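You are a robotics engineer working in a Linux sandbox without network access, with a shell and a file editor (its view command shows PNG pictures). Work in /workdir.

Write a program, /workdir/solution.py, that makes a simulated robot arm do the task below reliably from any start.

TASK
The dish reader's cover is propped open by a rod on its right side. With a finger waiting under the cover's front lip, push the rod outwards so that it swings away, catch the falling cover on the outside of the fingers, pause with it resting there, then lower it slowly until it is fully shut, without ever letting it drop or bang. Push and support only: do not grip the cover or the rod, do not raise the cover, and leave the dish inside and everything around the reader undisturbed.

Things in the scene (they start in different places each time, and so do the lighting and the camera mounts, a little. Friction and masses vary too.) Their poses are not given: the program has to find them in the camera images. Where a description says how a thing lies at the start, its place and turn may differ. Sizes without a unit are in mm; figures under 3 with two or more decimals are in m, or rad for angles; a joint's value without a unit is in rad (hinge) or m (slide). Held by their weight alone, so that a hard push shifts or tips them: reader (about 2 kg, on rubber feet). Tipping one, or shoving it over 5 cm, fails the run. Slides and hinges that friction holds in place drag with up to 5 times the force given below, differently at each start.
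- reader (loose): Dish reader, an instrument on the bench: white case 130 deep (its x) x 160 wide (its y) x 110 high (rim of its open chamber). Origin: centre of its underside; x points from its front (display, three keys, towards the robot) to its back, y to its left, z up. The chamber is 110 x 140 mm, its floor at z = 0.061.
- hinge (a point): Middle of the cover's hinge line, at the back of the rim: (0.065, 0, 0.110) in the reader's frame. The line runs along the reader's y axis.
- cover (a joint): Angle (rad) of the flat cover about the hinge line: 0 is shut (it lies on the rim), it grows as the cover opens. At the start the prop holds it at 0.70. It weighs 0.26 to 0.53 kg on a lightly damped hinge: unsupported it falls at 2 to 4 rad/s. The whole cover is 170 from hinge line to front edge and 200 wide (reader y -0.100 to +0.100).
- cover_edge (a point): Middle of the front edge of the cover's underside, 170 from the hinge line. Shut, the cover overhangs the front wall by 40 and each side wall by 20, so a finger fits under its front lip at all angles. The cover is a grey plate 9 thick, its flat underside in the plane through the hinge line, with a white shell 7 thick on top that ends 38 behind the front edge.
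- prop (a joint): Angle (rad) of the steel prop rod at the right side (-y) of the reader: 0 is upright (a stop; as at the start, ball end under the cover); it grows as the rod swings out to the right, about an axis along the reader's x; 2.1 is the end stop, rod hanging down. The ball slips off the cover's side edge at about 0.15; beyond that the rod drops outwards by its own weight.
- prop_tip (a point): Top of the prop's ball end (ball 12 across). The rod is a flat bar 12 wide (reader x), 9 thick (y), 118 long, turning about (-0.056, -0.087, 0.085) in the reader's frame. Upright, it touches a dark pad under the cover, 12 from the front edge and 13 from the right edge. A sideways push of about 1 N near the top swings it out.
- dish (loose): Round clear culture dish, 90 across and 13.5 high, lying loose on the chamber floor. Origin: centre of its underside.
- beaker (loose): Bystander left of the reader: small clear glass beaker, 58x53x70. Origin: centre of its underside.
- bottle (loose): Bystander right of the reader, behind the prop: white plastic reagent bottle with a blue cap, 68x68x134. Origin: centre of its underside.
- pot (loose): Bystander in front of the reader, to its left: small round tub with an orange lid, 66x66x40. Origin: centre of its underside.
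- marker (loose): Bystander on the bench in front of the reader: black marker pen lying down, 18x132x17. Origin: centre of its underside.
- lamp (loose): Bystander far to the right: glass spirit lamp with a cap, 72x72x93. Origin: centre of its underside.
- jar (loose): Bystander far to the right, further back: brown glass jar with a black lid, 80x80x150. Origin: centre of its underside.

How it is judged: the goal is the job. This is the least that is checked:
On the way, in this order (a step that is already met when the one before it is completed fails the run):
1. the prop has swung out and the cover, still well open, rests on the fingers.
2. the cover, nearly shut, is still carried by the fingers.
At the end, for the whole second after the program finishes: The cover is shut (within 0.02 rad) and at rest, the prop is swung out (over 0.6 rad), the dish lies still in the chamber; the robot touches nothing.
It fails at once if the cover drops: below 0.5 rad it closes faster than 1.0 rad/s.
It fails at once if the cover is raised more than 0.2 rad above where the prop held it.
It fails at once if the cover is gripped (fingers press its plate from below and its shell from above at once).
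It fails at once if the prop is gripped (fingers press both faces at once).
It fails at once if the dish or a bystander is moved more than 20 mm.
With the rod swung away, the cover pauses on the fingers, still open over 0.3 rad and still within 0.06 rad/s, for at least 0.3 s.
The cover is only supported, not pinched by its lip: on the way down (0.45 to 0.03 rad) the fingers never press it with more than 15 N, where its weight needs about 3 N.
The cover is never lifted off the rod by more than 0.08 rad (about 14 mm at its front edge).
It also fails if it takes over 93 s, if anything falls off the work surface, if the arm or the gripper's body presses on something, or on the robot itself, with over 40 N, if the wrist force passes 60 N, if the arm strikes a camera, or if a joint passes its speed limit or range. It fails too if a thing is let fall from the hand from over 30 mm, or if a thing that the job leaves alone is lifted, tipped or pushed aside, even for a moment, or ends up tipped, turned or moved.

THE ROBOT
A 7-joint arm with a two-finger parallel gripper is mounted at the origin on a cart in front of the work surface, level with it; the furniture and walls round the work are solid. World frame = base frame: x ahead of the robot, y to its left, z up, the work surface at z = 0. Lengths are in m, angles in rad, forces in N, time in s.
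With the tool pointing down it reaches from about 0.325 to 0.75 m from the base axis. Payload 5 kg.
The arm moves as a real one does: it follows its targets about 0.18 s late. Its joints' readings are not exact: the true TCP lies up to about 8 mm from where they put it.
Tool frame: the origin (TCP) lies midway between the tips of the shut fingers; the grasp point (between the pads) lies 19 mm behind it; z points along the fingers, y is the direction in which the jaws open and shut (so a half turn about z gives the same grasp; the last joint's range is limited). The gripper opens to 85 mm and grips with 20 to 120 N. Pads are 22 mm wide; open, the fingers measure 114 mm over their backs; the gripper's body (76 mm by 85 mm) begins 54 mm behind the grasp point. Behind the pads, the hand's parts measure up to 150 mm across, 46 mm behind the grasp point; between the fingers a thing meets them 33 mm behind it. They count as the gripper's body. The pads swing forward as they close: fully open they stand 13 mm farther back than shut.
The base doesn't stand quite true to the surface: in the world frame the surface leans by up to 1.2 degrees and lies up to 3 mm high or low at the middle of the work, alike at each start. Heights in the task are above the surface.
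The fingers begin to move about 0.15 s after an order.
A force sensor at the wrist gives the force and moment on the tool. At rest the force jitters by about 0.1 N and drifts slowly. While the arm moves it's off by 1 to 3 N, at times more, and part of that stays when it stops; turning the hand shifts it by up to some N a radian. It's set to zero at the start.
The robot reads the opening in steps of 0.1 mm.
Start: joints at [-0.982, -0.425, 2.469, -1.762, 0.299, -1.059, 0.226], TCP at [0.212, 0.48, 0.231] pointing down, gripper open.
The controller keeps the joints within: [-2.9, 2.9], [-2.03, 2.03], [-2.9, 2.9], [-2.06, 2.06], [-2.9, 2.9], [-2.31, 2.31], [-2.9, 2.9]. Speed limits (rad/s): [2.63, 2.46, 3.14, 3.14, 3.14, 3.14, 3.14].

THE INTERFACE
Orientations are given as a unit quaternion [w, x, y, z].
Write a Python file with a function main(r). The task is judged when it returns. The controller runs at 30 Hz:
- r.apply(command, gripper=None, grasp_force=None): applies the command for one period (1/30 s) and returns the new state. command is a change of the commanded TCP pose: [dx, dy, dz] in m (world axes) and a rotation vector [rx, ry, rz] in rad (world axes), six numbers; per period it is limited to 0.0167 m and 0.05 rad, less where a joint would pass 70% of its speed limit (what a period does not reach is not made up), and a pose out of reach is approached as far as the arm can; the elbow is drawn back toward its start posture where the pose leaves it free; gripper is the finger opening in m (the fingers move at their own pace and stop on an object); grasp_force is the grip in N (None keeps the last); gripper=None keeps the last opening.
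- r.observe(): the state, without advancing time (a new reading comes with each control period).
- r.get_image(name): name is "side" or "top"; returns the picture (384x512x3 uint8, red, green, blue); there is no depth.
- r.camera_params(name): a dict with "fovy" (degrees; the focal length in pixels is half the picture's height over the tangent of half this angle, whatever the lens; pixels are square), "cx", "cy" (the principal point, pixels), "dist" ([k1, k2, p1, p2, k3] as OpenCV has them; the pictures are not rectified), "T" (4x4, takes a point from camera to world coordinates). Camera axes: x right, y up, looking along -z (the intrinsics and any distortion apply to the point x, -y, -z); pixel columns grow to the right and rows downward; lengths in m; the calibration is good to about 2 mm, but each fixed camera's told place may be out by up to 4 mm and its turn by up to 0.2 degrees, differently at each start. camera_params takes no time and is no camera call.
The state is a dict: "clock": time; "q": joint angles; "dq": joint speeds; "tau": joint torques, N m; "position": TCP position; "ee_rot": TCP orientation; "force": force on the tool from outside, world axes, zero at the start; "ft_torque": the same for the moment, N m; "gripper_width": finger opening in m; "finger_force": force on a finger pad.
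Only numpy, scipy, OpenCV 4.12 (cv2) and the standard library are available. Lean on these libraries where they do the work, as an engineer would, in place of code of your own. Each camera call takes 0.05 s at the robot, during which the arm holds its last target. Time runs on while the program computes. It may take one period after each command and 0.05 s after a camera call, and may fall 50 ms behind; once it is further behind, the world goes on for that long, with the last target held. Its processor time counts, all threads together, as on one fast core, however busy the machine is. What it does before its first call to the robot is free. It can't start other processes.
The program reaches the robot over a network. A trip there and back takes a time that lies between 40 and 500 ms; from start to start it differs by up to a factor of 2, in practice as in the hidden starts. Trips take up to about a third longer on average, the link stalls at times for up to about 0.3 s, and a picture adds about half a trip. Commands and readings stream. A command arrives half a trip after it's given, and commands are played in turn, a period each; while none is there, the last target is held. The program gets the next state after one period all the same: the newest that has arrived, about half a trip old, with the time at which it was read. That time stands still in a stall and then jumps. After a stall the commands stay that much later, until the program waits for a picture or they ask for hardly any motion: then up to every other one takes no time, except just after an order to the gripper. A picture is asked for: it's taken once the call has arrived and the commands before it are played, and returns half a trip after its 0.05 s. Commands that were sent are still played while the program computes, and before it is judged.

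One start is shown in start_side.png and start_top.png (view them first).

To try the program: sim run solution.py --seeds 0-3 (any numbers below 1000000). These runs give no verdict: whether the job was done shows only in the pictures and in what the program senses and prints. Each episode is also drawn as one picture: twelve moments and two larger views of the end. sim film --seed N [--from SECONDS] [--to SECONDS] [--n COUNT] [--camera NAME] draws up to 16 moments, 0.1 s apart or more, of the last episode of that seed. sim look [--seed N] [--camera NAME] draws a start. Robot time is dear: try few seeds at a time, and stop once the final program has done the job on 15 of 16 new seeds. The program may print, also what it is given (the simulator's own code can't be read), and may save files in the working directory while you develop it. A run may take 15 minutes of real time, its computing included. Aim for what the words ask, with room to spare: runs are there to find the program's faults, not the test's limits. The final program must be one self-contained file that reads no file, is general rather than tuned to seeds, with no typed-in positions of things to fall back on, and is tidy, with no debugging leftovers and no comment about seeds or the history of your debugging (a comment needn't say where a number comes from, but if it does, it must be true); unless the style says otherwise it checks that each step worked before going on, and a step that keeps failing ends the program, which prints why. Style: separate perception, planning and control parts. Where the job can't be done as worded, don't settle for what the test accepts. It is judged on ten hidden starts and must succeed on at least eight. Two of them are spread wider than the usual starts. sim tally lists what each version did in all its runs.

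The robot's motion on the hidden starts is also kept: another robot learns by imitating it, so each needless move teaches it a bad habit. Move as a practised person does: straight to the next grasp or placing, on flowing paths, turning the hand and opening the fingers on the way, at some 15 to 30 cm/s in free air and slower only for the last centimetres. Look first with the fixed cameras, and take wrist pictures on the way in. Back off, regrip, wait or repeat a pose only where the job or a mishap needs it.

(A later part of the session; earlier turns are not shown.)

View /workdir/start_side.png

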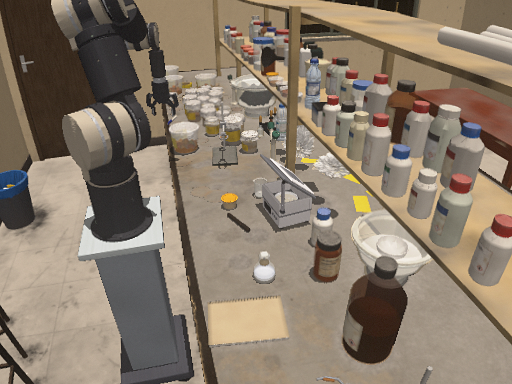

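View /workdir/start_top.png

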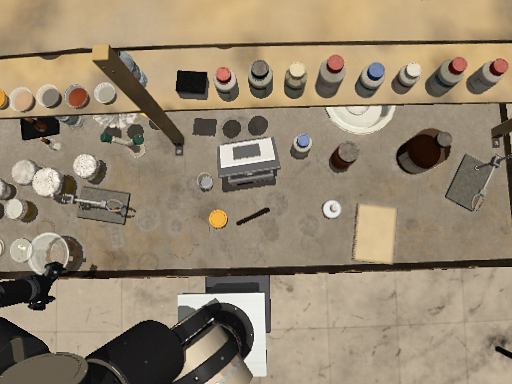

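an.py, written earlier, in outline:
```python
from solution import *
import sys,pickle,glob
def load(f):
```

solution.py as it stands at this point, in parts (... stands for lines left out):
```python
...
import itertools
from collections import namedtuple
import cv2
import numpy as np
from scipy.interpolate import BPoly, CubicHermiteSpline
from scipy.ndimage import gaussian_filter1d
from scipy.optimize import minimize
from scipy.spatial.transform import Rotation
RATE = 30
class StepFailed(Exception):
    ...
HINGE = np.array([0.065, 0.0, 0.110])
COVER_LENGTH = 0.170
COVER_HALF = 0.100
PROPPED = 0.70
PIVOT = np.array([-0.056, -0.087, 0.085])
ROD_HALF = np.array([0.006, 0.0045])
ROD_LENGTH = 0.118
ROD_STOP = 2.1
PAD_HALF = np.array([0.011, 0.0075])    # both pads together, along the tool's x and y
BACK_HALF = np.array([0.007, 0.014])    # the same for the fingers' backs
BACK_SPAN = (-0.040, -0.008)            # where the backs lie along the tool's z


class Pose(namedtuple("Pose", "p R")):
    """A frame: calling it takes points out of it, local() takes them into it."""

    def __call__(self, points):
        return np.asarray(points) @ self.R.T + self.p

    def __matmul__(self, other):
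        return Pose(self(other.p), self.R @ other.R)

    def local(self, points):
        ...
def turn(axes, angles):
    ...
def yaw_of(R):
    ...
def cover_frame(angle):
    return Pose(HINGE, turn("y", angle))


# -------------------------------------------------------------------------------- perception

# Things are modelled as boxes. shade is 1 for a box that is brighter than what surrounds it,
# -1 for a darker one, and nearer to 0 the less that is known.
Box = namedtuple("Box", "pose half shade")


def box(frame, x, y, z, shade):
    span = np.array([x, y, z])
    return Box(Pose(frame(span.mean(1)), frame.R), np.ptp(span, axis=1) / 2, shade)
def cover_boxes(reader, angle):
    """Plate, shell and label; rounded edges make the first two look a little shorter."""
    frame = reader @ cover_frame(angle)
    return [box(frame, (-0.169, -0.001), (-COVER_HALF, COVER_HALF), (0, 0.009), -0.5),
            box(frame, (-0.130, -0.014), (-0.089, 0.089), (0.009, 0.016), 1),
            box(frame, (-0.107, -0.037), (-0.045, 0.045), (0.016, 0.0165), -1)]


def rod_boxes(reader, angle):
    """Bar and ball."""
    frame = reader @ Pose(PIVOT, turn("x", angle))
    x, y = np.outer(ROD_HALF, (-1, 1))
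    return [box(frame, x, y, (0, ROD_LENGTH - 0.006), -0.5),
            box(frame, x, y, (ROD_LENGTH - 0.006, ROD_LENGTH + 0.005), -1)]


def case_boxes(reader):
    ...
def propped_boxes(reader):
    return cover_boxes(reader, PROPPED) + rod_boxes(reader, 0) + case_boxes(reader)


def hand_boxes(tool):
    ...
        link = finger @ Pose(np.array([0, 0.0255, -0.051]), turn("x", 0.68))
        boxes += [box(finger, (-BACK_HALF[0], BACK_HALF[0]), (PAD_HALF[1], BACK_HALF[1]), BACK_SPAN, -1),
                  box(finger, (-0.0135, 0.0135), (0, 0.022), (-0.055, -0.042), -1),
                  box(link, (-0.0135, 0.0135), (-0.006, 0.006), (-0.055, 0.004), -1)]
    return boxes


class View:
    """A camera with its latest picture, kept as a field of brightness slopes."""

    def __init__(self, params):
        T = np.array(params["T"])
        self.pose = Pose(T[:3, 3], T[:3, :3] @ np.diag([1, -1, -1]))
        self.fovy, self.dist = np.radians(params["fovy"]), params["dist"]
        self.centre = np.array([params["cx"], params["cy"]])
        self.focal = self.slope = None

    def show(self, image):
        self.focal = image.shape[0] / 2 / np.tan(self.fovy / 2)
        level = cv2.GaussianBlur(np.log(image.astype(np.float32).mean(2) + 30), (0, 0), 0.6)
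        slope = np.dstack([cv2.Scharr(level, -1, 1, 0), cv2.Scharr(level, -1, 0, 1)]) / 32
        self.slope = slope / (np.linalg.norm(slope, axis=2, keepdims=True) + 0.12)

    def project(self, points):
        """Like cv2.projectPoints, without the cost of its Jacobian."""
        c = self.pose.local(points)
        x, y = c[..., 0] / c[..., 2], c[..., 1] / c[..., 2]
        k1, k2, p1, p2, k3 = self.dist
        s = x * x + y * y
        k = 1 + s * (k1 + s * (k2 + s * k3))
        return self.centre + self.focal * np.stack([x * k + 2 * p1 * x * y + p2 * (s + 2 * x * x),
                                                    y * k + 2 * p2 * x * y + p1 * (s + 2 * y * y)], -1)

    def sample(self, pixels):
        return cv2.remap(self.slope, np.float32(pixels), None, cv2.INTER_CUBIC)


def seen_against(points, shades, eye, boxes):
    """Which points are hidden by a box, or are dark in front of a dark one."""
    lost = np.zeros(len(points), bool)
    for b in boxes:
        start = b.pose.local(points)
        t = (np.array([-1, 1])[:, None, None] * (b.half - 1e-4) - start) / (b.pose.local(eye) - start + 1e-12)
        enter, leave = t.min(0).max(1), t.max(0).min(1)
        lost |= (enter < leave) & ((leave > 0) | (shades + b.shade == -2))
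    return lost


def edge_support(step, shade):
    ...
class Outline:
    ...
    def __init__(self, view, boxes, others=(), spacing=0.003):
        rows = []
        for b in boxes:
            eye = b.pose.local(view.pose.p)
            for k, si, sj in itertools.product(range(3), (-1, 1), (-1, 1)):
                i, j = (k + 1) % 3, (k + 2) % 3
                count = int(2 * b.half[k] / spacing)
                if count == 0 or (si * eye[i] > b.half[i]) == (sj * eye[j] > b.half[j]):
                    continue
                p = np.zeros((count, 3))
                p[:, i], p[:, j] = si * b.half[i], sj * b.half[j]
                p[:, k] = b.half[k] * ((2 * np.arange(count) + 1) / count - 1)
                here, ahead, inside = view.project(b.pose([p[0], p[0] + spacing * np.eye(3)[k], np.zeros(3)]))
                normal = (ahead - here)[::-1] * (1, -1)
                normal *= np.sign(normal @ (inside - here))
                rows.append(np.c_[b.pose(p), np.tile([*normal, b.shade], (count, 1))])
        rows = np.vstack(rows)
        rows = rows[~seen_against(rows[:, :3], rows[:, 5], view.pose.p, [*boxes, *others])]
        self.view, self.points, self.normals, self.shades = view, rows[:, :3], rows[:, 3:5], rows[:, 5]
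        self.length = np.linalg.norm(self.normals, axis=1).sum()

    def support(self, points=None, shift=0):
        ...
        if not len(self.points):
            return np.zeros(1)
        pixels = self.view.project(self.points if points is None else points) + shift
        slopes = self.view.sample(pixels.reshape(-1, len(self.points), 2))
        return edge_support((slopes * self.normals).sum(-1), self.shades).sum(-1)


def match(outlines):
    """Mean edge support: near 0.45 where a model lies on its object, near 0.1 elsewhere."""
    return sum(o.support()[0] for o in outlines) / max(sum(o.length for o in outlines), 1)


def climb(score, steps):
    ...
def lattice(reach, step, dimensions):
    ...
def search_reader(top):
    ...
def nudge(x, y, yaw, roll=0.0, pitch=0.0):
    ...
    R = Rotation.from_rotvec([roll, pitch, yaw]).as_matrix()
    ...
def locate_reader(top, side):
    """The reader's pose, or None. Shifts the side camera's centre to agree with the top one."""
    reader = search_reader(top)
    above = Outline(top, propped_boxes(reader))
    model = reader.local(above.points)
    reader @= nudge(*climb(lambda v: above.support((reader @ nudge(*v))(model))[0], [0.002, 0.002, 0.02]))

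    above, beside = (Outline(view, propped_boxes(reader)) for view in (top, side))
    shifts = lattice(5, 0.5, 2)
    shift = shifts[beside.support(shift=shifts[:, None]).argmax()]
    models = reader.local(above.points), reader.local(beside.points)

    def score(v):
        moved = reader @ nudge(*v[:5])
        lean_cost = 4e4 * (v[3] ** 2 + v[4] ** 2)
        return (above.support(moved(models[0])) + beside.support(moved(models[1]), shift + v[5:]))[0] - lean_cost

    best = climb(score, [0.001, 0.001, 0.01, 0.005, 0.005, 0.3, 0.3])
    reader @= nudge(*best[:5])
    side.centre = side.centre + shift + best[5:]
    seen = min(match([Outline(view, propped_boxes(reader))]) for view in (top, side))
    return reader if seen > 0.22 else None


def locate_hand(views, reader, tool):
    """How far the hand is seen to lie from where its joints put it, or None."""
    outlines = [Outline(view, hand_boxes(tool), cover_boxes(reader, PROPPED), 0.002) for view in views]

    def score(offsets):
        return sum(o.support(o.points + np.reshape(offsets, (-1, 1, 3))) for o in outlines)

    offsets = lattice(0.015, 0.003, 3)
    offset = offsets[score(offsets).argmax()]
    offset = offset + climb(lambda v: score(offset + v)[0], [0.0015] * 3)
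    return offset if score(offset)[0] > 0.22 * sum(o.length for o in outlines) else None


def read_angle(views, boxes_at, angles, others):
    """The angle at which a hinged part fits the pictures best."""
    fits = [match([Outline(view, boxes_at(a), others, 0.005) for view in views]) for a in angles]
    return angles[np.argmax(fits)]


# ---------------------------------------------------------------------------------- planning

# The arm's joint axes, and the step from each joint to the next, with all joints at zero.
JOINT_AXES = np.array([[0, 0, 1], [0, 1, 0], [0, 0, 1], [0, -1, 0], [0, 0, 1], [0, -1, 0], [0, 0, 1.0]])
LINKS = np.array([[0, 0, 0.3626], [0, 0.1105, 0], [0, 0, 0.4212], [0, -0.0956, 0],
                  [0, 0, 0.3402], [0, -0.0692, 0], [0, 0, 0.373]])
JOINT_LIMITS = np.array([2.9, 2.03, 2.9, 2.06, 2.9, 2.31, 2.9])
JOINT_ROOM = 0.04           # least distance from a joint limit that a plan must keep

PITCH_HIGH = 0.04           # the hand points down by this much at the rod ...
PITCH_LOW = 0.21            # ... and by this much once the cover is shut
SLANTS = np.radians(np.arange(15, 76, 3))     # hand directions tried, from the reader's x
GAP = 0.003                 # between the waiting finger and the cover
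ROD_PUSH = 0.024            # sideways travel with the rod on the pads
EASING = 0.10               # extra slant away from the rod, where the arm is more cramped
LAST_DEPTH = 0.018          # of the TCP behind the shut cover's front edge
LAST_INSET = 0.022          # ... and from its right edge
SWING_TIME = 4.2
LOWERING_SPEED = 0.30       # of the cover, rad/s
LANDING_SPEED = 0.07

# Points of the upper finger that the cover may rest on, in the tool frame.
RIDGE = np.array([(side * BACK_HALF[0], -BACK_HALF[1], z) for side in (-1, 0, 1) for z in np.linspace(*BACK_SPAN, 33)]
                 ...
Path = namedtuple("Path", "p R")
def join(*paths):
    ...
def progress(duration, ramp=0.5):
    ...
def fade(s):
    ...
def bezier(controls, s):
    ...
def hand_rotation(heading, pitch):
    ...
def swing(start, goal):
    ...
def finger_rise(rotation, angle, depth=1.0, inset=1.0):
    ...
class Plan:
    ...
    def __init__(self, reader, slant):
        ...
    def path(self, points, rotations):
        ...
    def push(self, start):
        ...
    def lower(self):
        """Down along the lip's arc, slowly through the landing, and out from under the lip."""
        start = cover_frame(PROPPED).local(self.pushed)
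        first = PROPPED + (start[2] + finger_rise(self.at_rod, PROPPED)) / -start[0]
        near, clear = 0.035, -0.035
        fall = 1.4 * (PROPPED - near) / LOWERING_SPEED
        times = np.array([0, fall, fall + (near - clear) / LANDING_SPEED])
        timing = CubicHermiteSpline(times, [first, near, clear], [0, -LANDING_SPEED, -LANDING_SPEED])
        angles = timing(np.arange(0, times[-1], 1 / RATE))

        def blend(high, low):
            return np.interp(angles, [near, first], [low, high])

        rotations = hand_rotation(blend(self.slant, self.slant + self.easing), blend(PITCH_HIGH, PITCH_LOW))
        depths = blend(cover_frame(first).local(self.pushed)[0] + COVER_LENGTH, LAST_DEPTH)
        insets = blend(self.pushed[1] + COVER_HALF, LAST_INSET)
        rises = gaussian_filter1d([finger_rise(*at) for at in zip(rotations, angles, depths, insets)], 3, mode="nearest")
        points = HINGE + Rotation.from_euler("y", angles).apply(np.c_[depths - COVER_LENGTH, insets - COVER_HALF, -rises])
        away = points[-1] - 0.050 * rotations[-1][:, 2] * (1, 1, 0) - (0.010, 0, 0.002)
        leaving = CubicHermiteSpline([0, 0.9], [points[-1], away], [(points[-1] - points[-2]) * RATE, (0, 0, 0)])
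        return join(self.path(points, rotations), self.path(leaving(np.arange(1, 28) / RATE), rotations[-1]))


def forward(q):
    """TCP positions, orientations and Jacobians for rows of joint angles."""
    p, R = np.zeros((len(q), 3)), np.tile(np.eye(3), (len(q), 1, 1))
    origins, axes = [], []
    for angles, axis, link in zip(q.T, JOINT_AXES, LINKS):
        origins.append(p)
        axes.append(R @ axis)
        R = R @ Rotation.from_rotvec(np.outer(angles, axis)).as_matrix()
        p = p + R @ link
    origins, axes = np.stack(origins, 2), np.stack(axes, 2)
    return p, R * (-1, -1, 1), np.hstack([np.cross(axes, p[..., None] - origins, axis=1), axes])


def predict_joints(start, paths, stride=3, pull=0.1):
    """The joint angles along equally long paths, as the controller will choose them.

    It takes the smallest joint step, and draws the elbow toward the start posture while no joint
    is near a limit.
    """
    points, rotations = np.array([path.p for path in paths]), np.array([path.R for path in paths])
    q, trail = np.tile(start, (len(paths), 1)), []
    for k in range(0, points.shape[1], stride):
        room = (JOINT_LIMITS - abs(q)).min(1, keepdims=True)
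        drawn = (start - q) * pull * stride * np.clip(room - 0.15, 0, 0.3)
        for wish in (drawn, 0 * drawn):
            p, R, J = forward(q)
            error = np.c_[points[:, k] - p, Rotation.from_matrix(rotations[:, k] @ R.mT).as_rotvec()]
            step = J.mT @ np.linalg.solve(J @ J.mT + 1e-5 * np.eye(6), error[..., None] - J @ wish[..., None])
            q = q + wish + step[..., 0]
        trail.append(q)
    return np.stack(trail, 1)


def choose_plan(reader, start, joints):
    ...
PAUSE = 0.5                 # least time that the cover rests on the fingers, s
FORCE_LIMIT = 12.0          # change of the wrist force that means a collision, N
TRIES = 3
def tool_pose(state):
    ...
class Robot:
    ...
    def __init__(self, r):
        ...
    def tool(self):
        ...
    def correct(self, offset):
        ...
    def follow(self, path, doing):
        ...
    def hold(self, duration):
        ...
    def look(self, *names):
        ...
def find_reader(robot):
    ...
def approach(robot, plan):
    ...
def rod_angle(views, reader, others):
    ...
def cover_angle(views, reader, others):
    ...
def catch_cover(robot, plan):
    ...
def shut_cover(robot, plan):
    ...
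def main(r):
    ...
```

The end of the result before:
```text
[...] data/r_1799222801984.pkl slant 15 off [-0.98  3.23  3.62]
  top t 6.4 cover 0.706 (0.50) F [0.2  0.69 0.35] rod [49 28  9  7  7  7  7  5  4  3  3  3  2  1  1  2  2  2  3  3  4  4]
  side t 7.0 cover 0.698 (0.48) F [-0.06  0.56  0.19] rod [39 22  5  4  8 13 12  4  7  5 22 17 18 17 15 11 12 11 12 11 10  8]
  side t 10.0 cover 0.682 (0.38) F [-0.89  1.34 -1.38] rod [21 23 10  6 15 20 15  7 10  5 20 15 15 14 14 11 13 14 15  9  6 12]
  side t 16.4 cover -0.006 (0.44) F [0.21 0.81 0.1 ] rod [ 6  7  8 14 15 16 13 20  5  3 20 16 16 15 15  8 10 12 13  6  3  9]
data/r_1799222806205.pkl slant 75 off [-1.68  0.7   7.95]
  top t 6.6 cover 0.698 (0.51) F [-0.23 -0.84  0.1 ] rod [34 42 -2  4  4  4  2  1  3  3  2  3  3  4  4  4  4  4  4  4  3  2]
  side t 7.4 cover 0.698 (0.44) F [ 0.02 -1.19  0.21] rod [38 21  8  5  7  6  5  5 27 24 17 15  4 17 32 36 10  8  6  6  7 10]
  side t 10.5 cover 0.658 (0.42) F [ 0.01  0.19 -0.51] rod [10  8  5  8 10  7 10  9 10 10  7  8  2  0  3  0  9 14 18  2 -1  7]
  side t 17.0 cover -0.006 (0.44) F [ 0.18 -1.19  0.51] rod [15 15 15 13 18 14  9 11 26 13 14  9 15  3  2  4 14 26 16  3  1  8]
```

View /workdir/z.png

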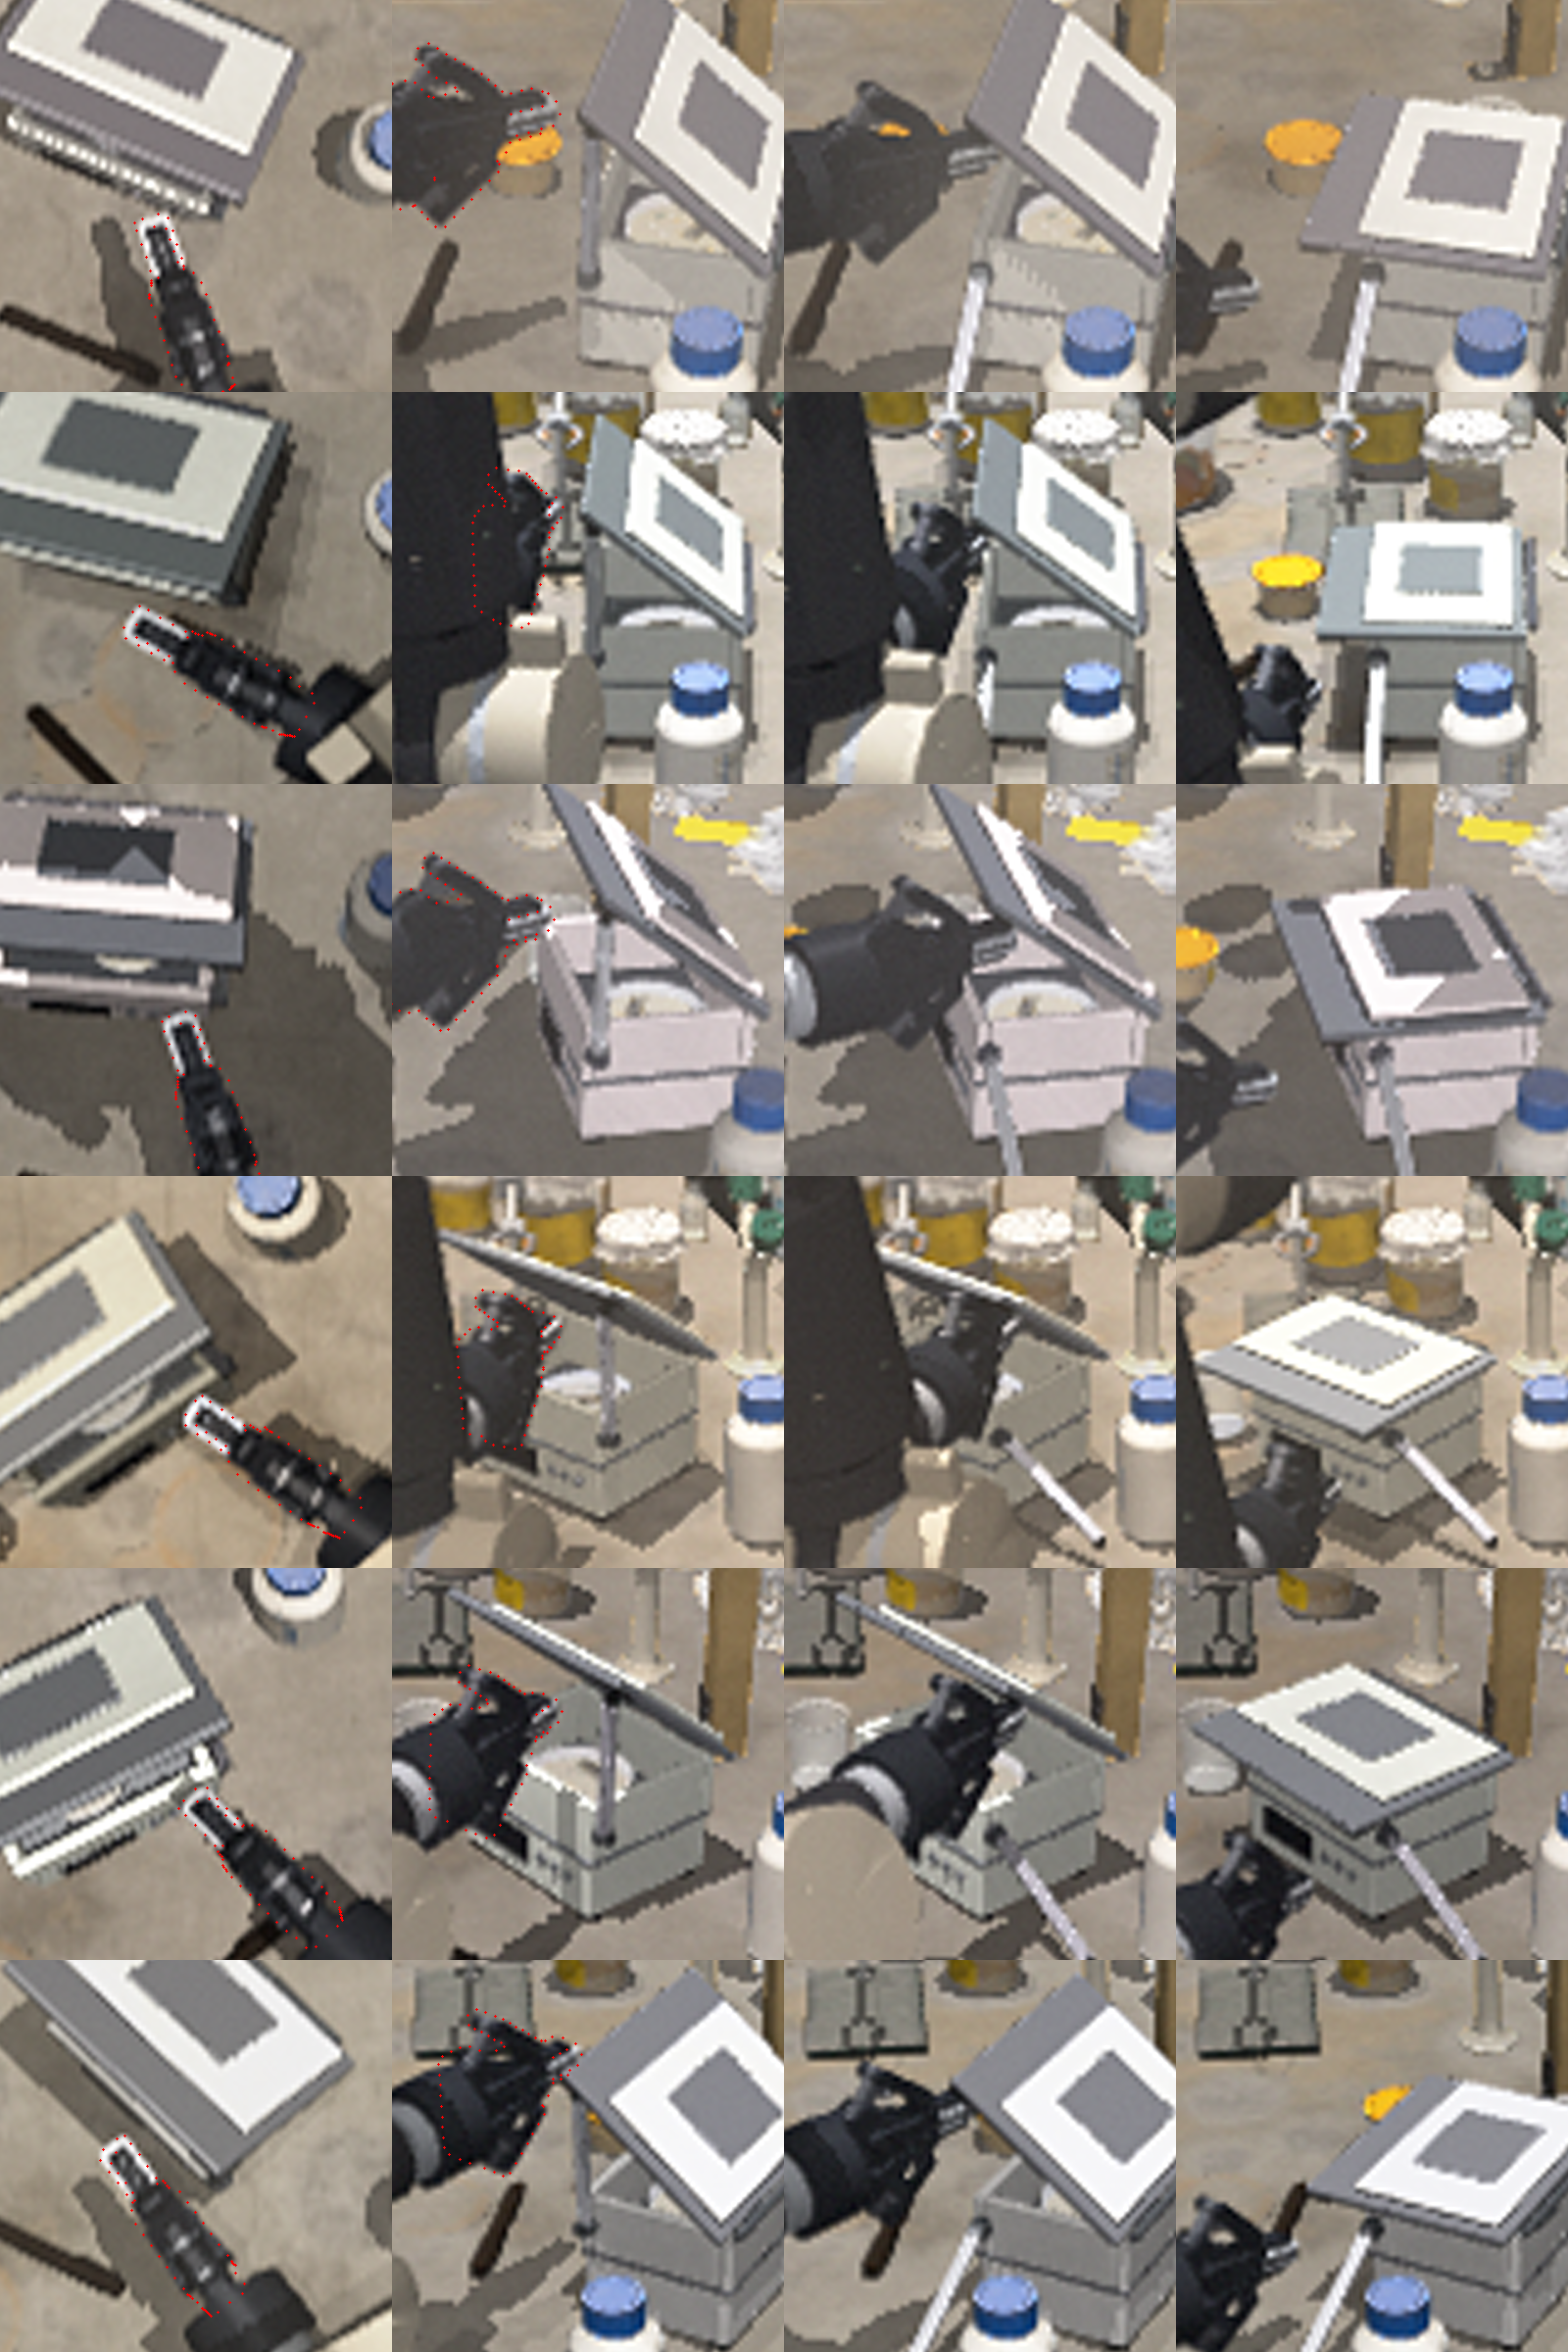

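```bash
cd /workdir; python3 -c "
import cv2,numpy as np
cv2.imwrite('z.png',np.vstack([cv2.imread('pics/film_36_%d.png'%i)[675:] for i in (14,15,7,10)]))"
cat > rel.py <<'E'
from an import *
for f in sorted(glob.glob('data/r_*'))[-int(sys.argv[1]):]:
    L,V,rd=load(f);k=[i[3] for i in L['I']];pl=Plan(rd,L['plan'][1]);F0=L['I'][-1][2]['force'];print(f,round(np.degrees(pl.slant)))
    rows=[]
    for c,s in L['S'][-75:-15:4]:
        T=tool_pose(s);p=rd.local(T.p+L['off']);P=p+RIDGE@(rd.R.T@T.R).T-HINGE;ok=(np.hypot(P[:,0],P[:,2])<.17)&(P[:,1]>-.1)
        rows.append([np.arctan2(P[ok,2],-P[ok,0]).max()*170 if ok.any() else np.nan,(s['force']-F0)[2]])
    print(np.array(rows).T.round(1))
E
python3 rel.py 7
```

View /workdir/z.png

```text
data/r_1799222622151.pkl 15
[[41.5 34.2 28.3 23.  18.8 14.  11.4  8.3  6.   4.4  3.   1.  -0.7 -2.  -3.7]
 [-1.9 -1.6 -1.2 -1.7 -1.7 -2.1 -1.7 -1.7 -1.8 -1.2 -1.6 -1.9 -1.7 -0.   0.3]]
data/r_1799222778271.pkl 39
[[46.2 39.4 35.2 28.7 23.3 17.9 14.1 10.9  8.   5.8  4.4  2.3  0.6 -0.5 -2.2]
 [-1.7 -1.8 -3.3 -1.7 -2.1 -2.1 -1.4 -2.  -1.5 -1.9 -2.  -1.4 -1.8 -1.9  0.2]]
data/r_1799222779955.pkl 69
[[43.1 38.1 31.3 26.1 20.7 16.2 13.4  9.1  6.4  5.1  3.2  1.9  0.9 -1.3 -3. ]
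 [-1.3 -1.4 -0.6 -0.9 -0.4 -0.5 -1.4 -0.4 -1.3 -1.  -1.1 -1.   0.3  0.4 -0.3]]
data/r_1799222780795.pkl 21
[[35.7 30.3 26.  20.6 15.7 12.   8.7  6.6  5.3  3.4  1.6 -0.2 -1.3 -3.1 -4.6]
 [-2.3 -1.1 -1.8 -1.7 -2.  -1.6 -1.6 -2.5 -1.6 -1.8 -1.9 -1.6  0.4  0.3  0.3]]
data/r_1799222782123.pkl 18
[[43.4 36.3 31.4 27.3 21.2 18.4 12.7 10.5  7.1  5.5  3.8  2.7  0.3 -0.8 -2.7]
 [-1.7 -2.8 -0.3 -1.6 -1.7 -1.5 -0.7 -0.6 -1.1 -1.3 -1.2 -1.5 -1.1 -1.3  0.2]]
data/r_1799222801984.pkl 15
[[35.7 29.  25.  18.8 14.6 11.2  7.8  6.   4.5  2.8  1.2 -0.5 -1.3 -3.4 -5.1]
 [-2.  -2.1 -1.5 -1.9 -2.3 -2.  -2.2 -2.2 -2.1 -1.7 -2.1 -0.5  0.3  0.6  0.1]]
data/r_1799222806205.pkl 75
[[38.4 32.4 26.4 23.3 17.4 13.3  9.8  7.5  5.1  3.8  2.4  1.4 -0.7 -2.4 -4.1]
 [-1.6 -2.  -2.4 -1.1 -1.7 -1.2 -1.8 -1.8 -1.8 -1.4 -1.8 -0.2  0.4 -0.1 -0.6]]
```

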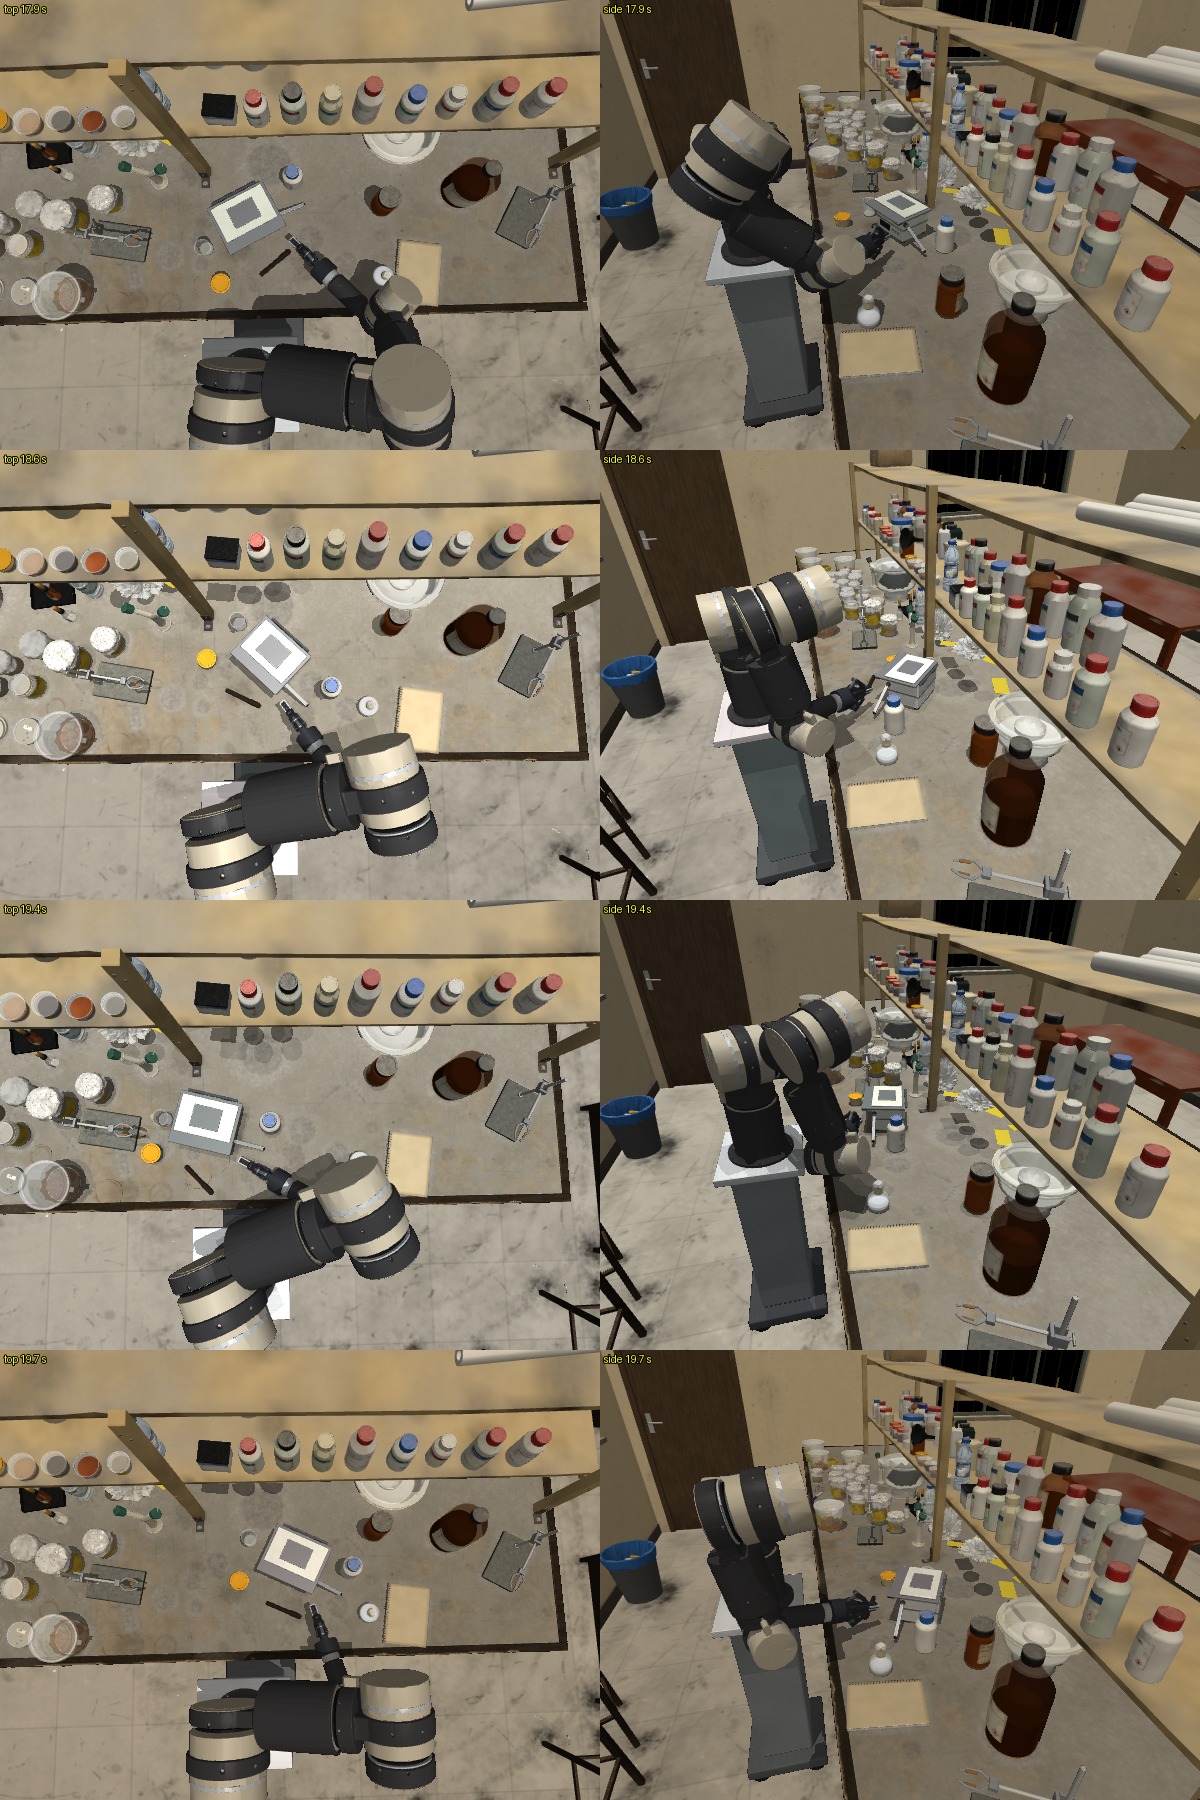

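```bash
cd /workdir; python3 - <<'E'
s=open('solution.py').read()
def rep(a,b):
    global s
    assert s.count(a)==1,(a,s.count(a))
    s=s.replace(a,b)
# kinematics move to the geometry part
a=s.index("# The arm's joint axes");b=s.index("JOINT_ROOM =");consts=s[a:b];s=s[:a]+s[b:]
a=s.index("def forward(q)");b=s.index("def predict_joints");s=s[:a]+s[b:]
rep("\n\nclass Pose(","\n"+consts+"\n\nclass Pose(")
rep('''    return Pose(HINGE, turn("y", angle))
''','''    return Pose(HINGE, turn("y", angle))


def joint_frames(q):
    """Origins and orientations of the seven joints and the tool, for rows of joint angles."""
    p, R = np.zeros((len(q), 3)), np.tile(np.eye(3), (len(q), 1, 1))
    frames = []
    for angles, axis, link in zip(q.T, JOINT_AXES, LINKS):
        R = R @ Rotation.from_rotvec(np.outer(angles, axis)).as_matrix()
        frames.append((p, R))
        p = p + R @ link
    return frames + [(p, R * (-1, -1, 1))]
''')
rep("            p, R, J = forward(q)\n","""            *joints, (p, R) = joint_frames(q)
            axes = [M @ axis for (_, M), axis in zip(joints, JOINT_AXES)]
            J = np.stack([np.c_[np.cross(axis, p - origin), axis] for (origin, _), axis in zip(joints, axes)], 2)
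""")
rep('''class View:''','''def arm_capsules(q):
    """The two ends and the radius of the elbow, forearm, wrist and the neck of the hand."""
    frames = [Pose(p[0], R[0]) for p, R in joint_frames(np.array([q]))]
    return [(frames[3]([(0, 0.03, 0), (0, -0.13, 0)]), 0.105),
            (frames[4]([(0, 0, 0), (0, 0, 0.34)]), 0.080),
            (frames[5]([(0, 0.02, 0), (0, -0.09, 0)]), 0.075),
            (frames[7]([(0, 0, -0.16), (0, 0, -0.37)]), 0.042)]


class View:''')
rep('''        self.focal = self.slope = None

    def show(self, image):
''','''        self.focal = self.slope = self.blocked = None

    def show(self, image, capsules=()):
        """Takes a new picture, of which the part behind the capsules is not to be used."""
''')
rep('''keepdims=True) + 0.12)
''','''keepdims=True) + 0.12)
        self.blocked = np.zeros(level.shape, np.uint8)
        for ends, radius in capsules:
            width = 2 * radius * self.focal / self.pose.local(ends)[:, 2].min()
            cv2.line(self.blocked, *np.rint(self.project(ends)).astype(int).tolist(), 1, round(width))

    def is_free(self, points):
        pixels = np.float32(self.project(points))[None]
        return cv2.remap(self.blocked, pixels, None, cv2.INTER_NEAREST, borderValue=1)[0] == 0
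''')
rep("rows = rows[~seen_against(rows[:, :3], rows[:, 5], view.pose.p, [*boxes, *others])]","rows = rows[view.is_free(rows[:, :3]) & ~obscured(rows[:, :3], rows[:, 5], view.pose.p, [*boxes, *others])]")
rep("def seen_against(","def obscured(")
rep('''def rod_boxes(reader, angle):
    """Bar and ball."""''','''def rod_boxes(reader, angle, shade):
    """Bar and ball. The steel bar looks dark or bright as the light catches it."""''')
rep("ROD_LENGTH - 0.006), -0.5)","ROD_LENGTH - 0.006), shade)")
rep("rod_boxes(reader, 0)","rod_boxes(reader, 0, -0.5)")
a=s.index("def locate_hand");b=s.index("# ---------------------------------------------------------------------------------- planning")
s=s[:a]+'''def locate_hand(views, reader, tool):
    """How far the hand is seen to lie from where its joints put it, or None.

    The forearm may hide the hand from the side. Its height is then taken to be on the high side,
    so that the finger ends up short of the cover and does not lift it.
    """
    outlines = [Outline(view, hand_boxes(tool), cover_boxes(reader, PROPPED), 0.002) for view in views]
    guess = np.array([0, 0, 0.005])

    def support(offsets):
        return sum(o.support(o.points + np.reshape(offsets, (-1, 1, 3))) for o in outlines)

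    def score(offsets):
        return support(offsets) - 3e4 * np.square(offsets - guess).sum(-1)

    offsets = guess + lattice(0.015, 0.003, 3)
    offset = offsets[score(offsets).argmax()]
    offset = offset + climb(lambda v: score(offset + v)[0], [0.0015] * 3)
    return offset if support(offset)[0] > 0.22 * max(sum(o.length for o in outlines), 60) else None


def cover_angle(view, reader, tool):
    """The angle at which the cover fits the picture best."""
    angles, hand = np.arange(-0.04, 0.8, 0.02), hand_boxes(tool)
    return max(angles, key=lambda angle: match(Outline(view, cover_boxes(reader, angle), hand, 0.005)))


def rod_hangs(view, reader, tool):
    """Whether the rod is seen at its end stop."""
    hand = hand_boxes(tool)
    outlines = [Outline(view, rod_boxes(reader, ROD_STOP, shade), hand) for shade in (-1, 1)]
    shifts = lattice(1, 0.5, 2)[:, None]
    return max(o.support(shift=shifts).max() / max(o.length, 25) for o in outlines)


'''+s[b:]
rep('''def match(outlines):''','''def match(outline):''')
rep("sum(o.support()[0] for o in outlines) / max(sum(o.length for o in outlines), 1)","outline.support()[0] / max(outline.length, 1)")
rep("match([Outline(view, propped_boxes(reader))])","match(Outline(view, propped_boxes(reader)))")
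rep("PITCH_LOW = 0.21","PITCH_LOW = 0.30");rep("GAP = 0.003","GAP = 0.002");rep("near, clear = 0.035,","near, clear = 0.04,")
open('solution.py','w').write(s)
E
cat > an2.py <<'E'
from an import *
rows=[]
for f in sorted(glob.glob('data/r_*'))[-int(sys.argv[1]):]:
    L,V,rd=load(f);A=[]
    for i,(nm,im,s,k) in enumerate(L['I']):
        if i<2:continue
        v=V[nm];v.show(im,arm_capsules(s['q']));T=tool_pose(s)
        if i==3: off=locate_hand([V['top'],v],rd,T);print(f,L['off']*1e3,off*1e3,'top only',locate_hand([V['top']],rd,T)*1e3,[(round(o.length),round(match(o),2)) for o in [Outline(w,hand_boxes(Pose(T.p+off,T.R)),cover_boxes(rd,.7)) for w in V.values()]])
        T=Pose(T.p+L['off'],T.R);print('   ',i,nm,'hangs %.2f'%rod_hangs(v,rd,T),end='')
        im=im.copy();cv2.drawContours(im,cv2.findContours(v.blocked,cv2.RETR_LIST,cv2.CHAIN_APPROX_NONE)[0],-1,(0,255,0))
        if i in(2,3,4):A.append(crop(v,im,rd([-.2,-.17,.2]),half=88,zoom=3))
    print();rows.append(np.hstack(A))
cv2.imwrite('z.png',np.vstack(rows[2:5]))
E
python3 an2.py 7
```

View /workdir/z.png

```text
    2 top hangs 0.05data/r_1799222622151.pkl [ 3.5  -1.4   4.63] [ 3.42 -1.55  4.75] top only [ 3.76 -1.45  5.48] [(101, np.float64(0.54)), (103, np.float64(0.5))]
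    3 side hangs 0.10    4 side hangs 0.31    5 side hangs 0.41
    2 top hangs 0.05data/r_1799222778271.pkl [0.54 1.84 3.59] [0.29 1.63 3.79] top only [0.9  0.77 4.55] [(107, np.float64(0.47)), (145, np.float64(0.45))]
    3 side hangs 0.09    4 side hangs 0.55    5 side hangs 0.57
    2 top hangs 0.07data/r_1799222779955.pkl [ 1.04 -1.54  7.59] [ 2.11 -1.56  4.76] top only [ 2.11 -1.56  4.76] [(101, np.float64(0.57)), (0, np.float64(0.0))]
    3 side hangs 0.26    4 side hangs 0.31    5 side hangs 0.68
    2 top hangs 0.09data/r_1799222780795.pkl [-5.5  -2.57  5.09] [-5.26 -2.47  4.95] top only [-5.21 -2.51  4.1 ] [(99, np.float64(0.57)), (132, np.float64(0.48))]
    3 side hangs 0.09    4 side hangs 0.21    5 side hangs 0.21
    2 top hangs 0.06data/r_1799222782123.pkl [-1.18 -2.37  5.68] [-0.76 -2.17  5.76] top only [-0.55 -1.96  4.8 ] [(99, np.float64(0.59)), (48, np.float64(0.52))]
    3 side hangs 0.09    4 side hangs 0.50    5 side hangs 0.52
    2 top hangs 0.07data/r_1799222801984.pkl [-0.98  3.23  3.62] [-1.59  2.77  3.69] top only [-1.55  2.9   4.6 ] [(101, np.float64(0.46)), (95, np.float64(0.43))]
    3 side hangs 0.09    4 side hangs 0.40    5 side hangs 0.47
    2 top hangs 0.06data/r_1799222806205.pkl [-1.68  0.7   7.95] [-1.53  0.73  7.8 ] top only [-0.57  0.92  5.13] [(103, np.float64(0.52)), (98, np.float64(0.5))]
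    3 side hangs 0.14    4 side hangs 0.54    5 side hangs 0.56
```

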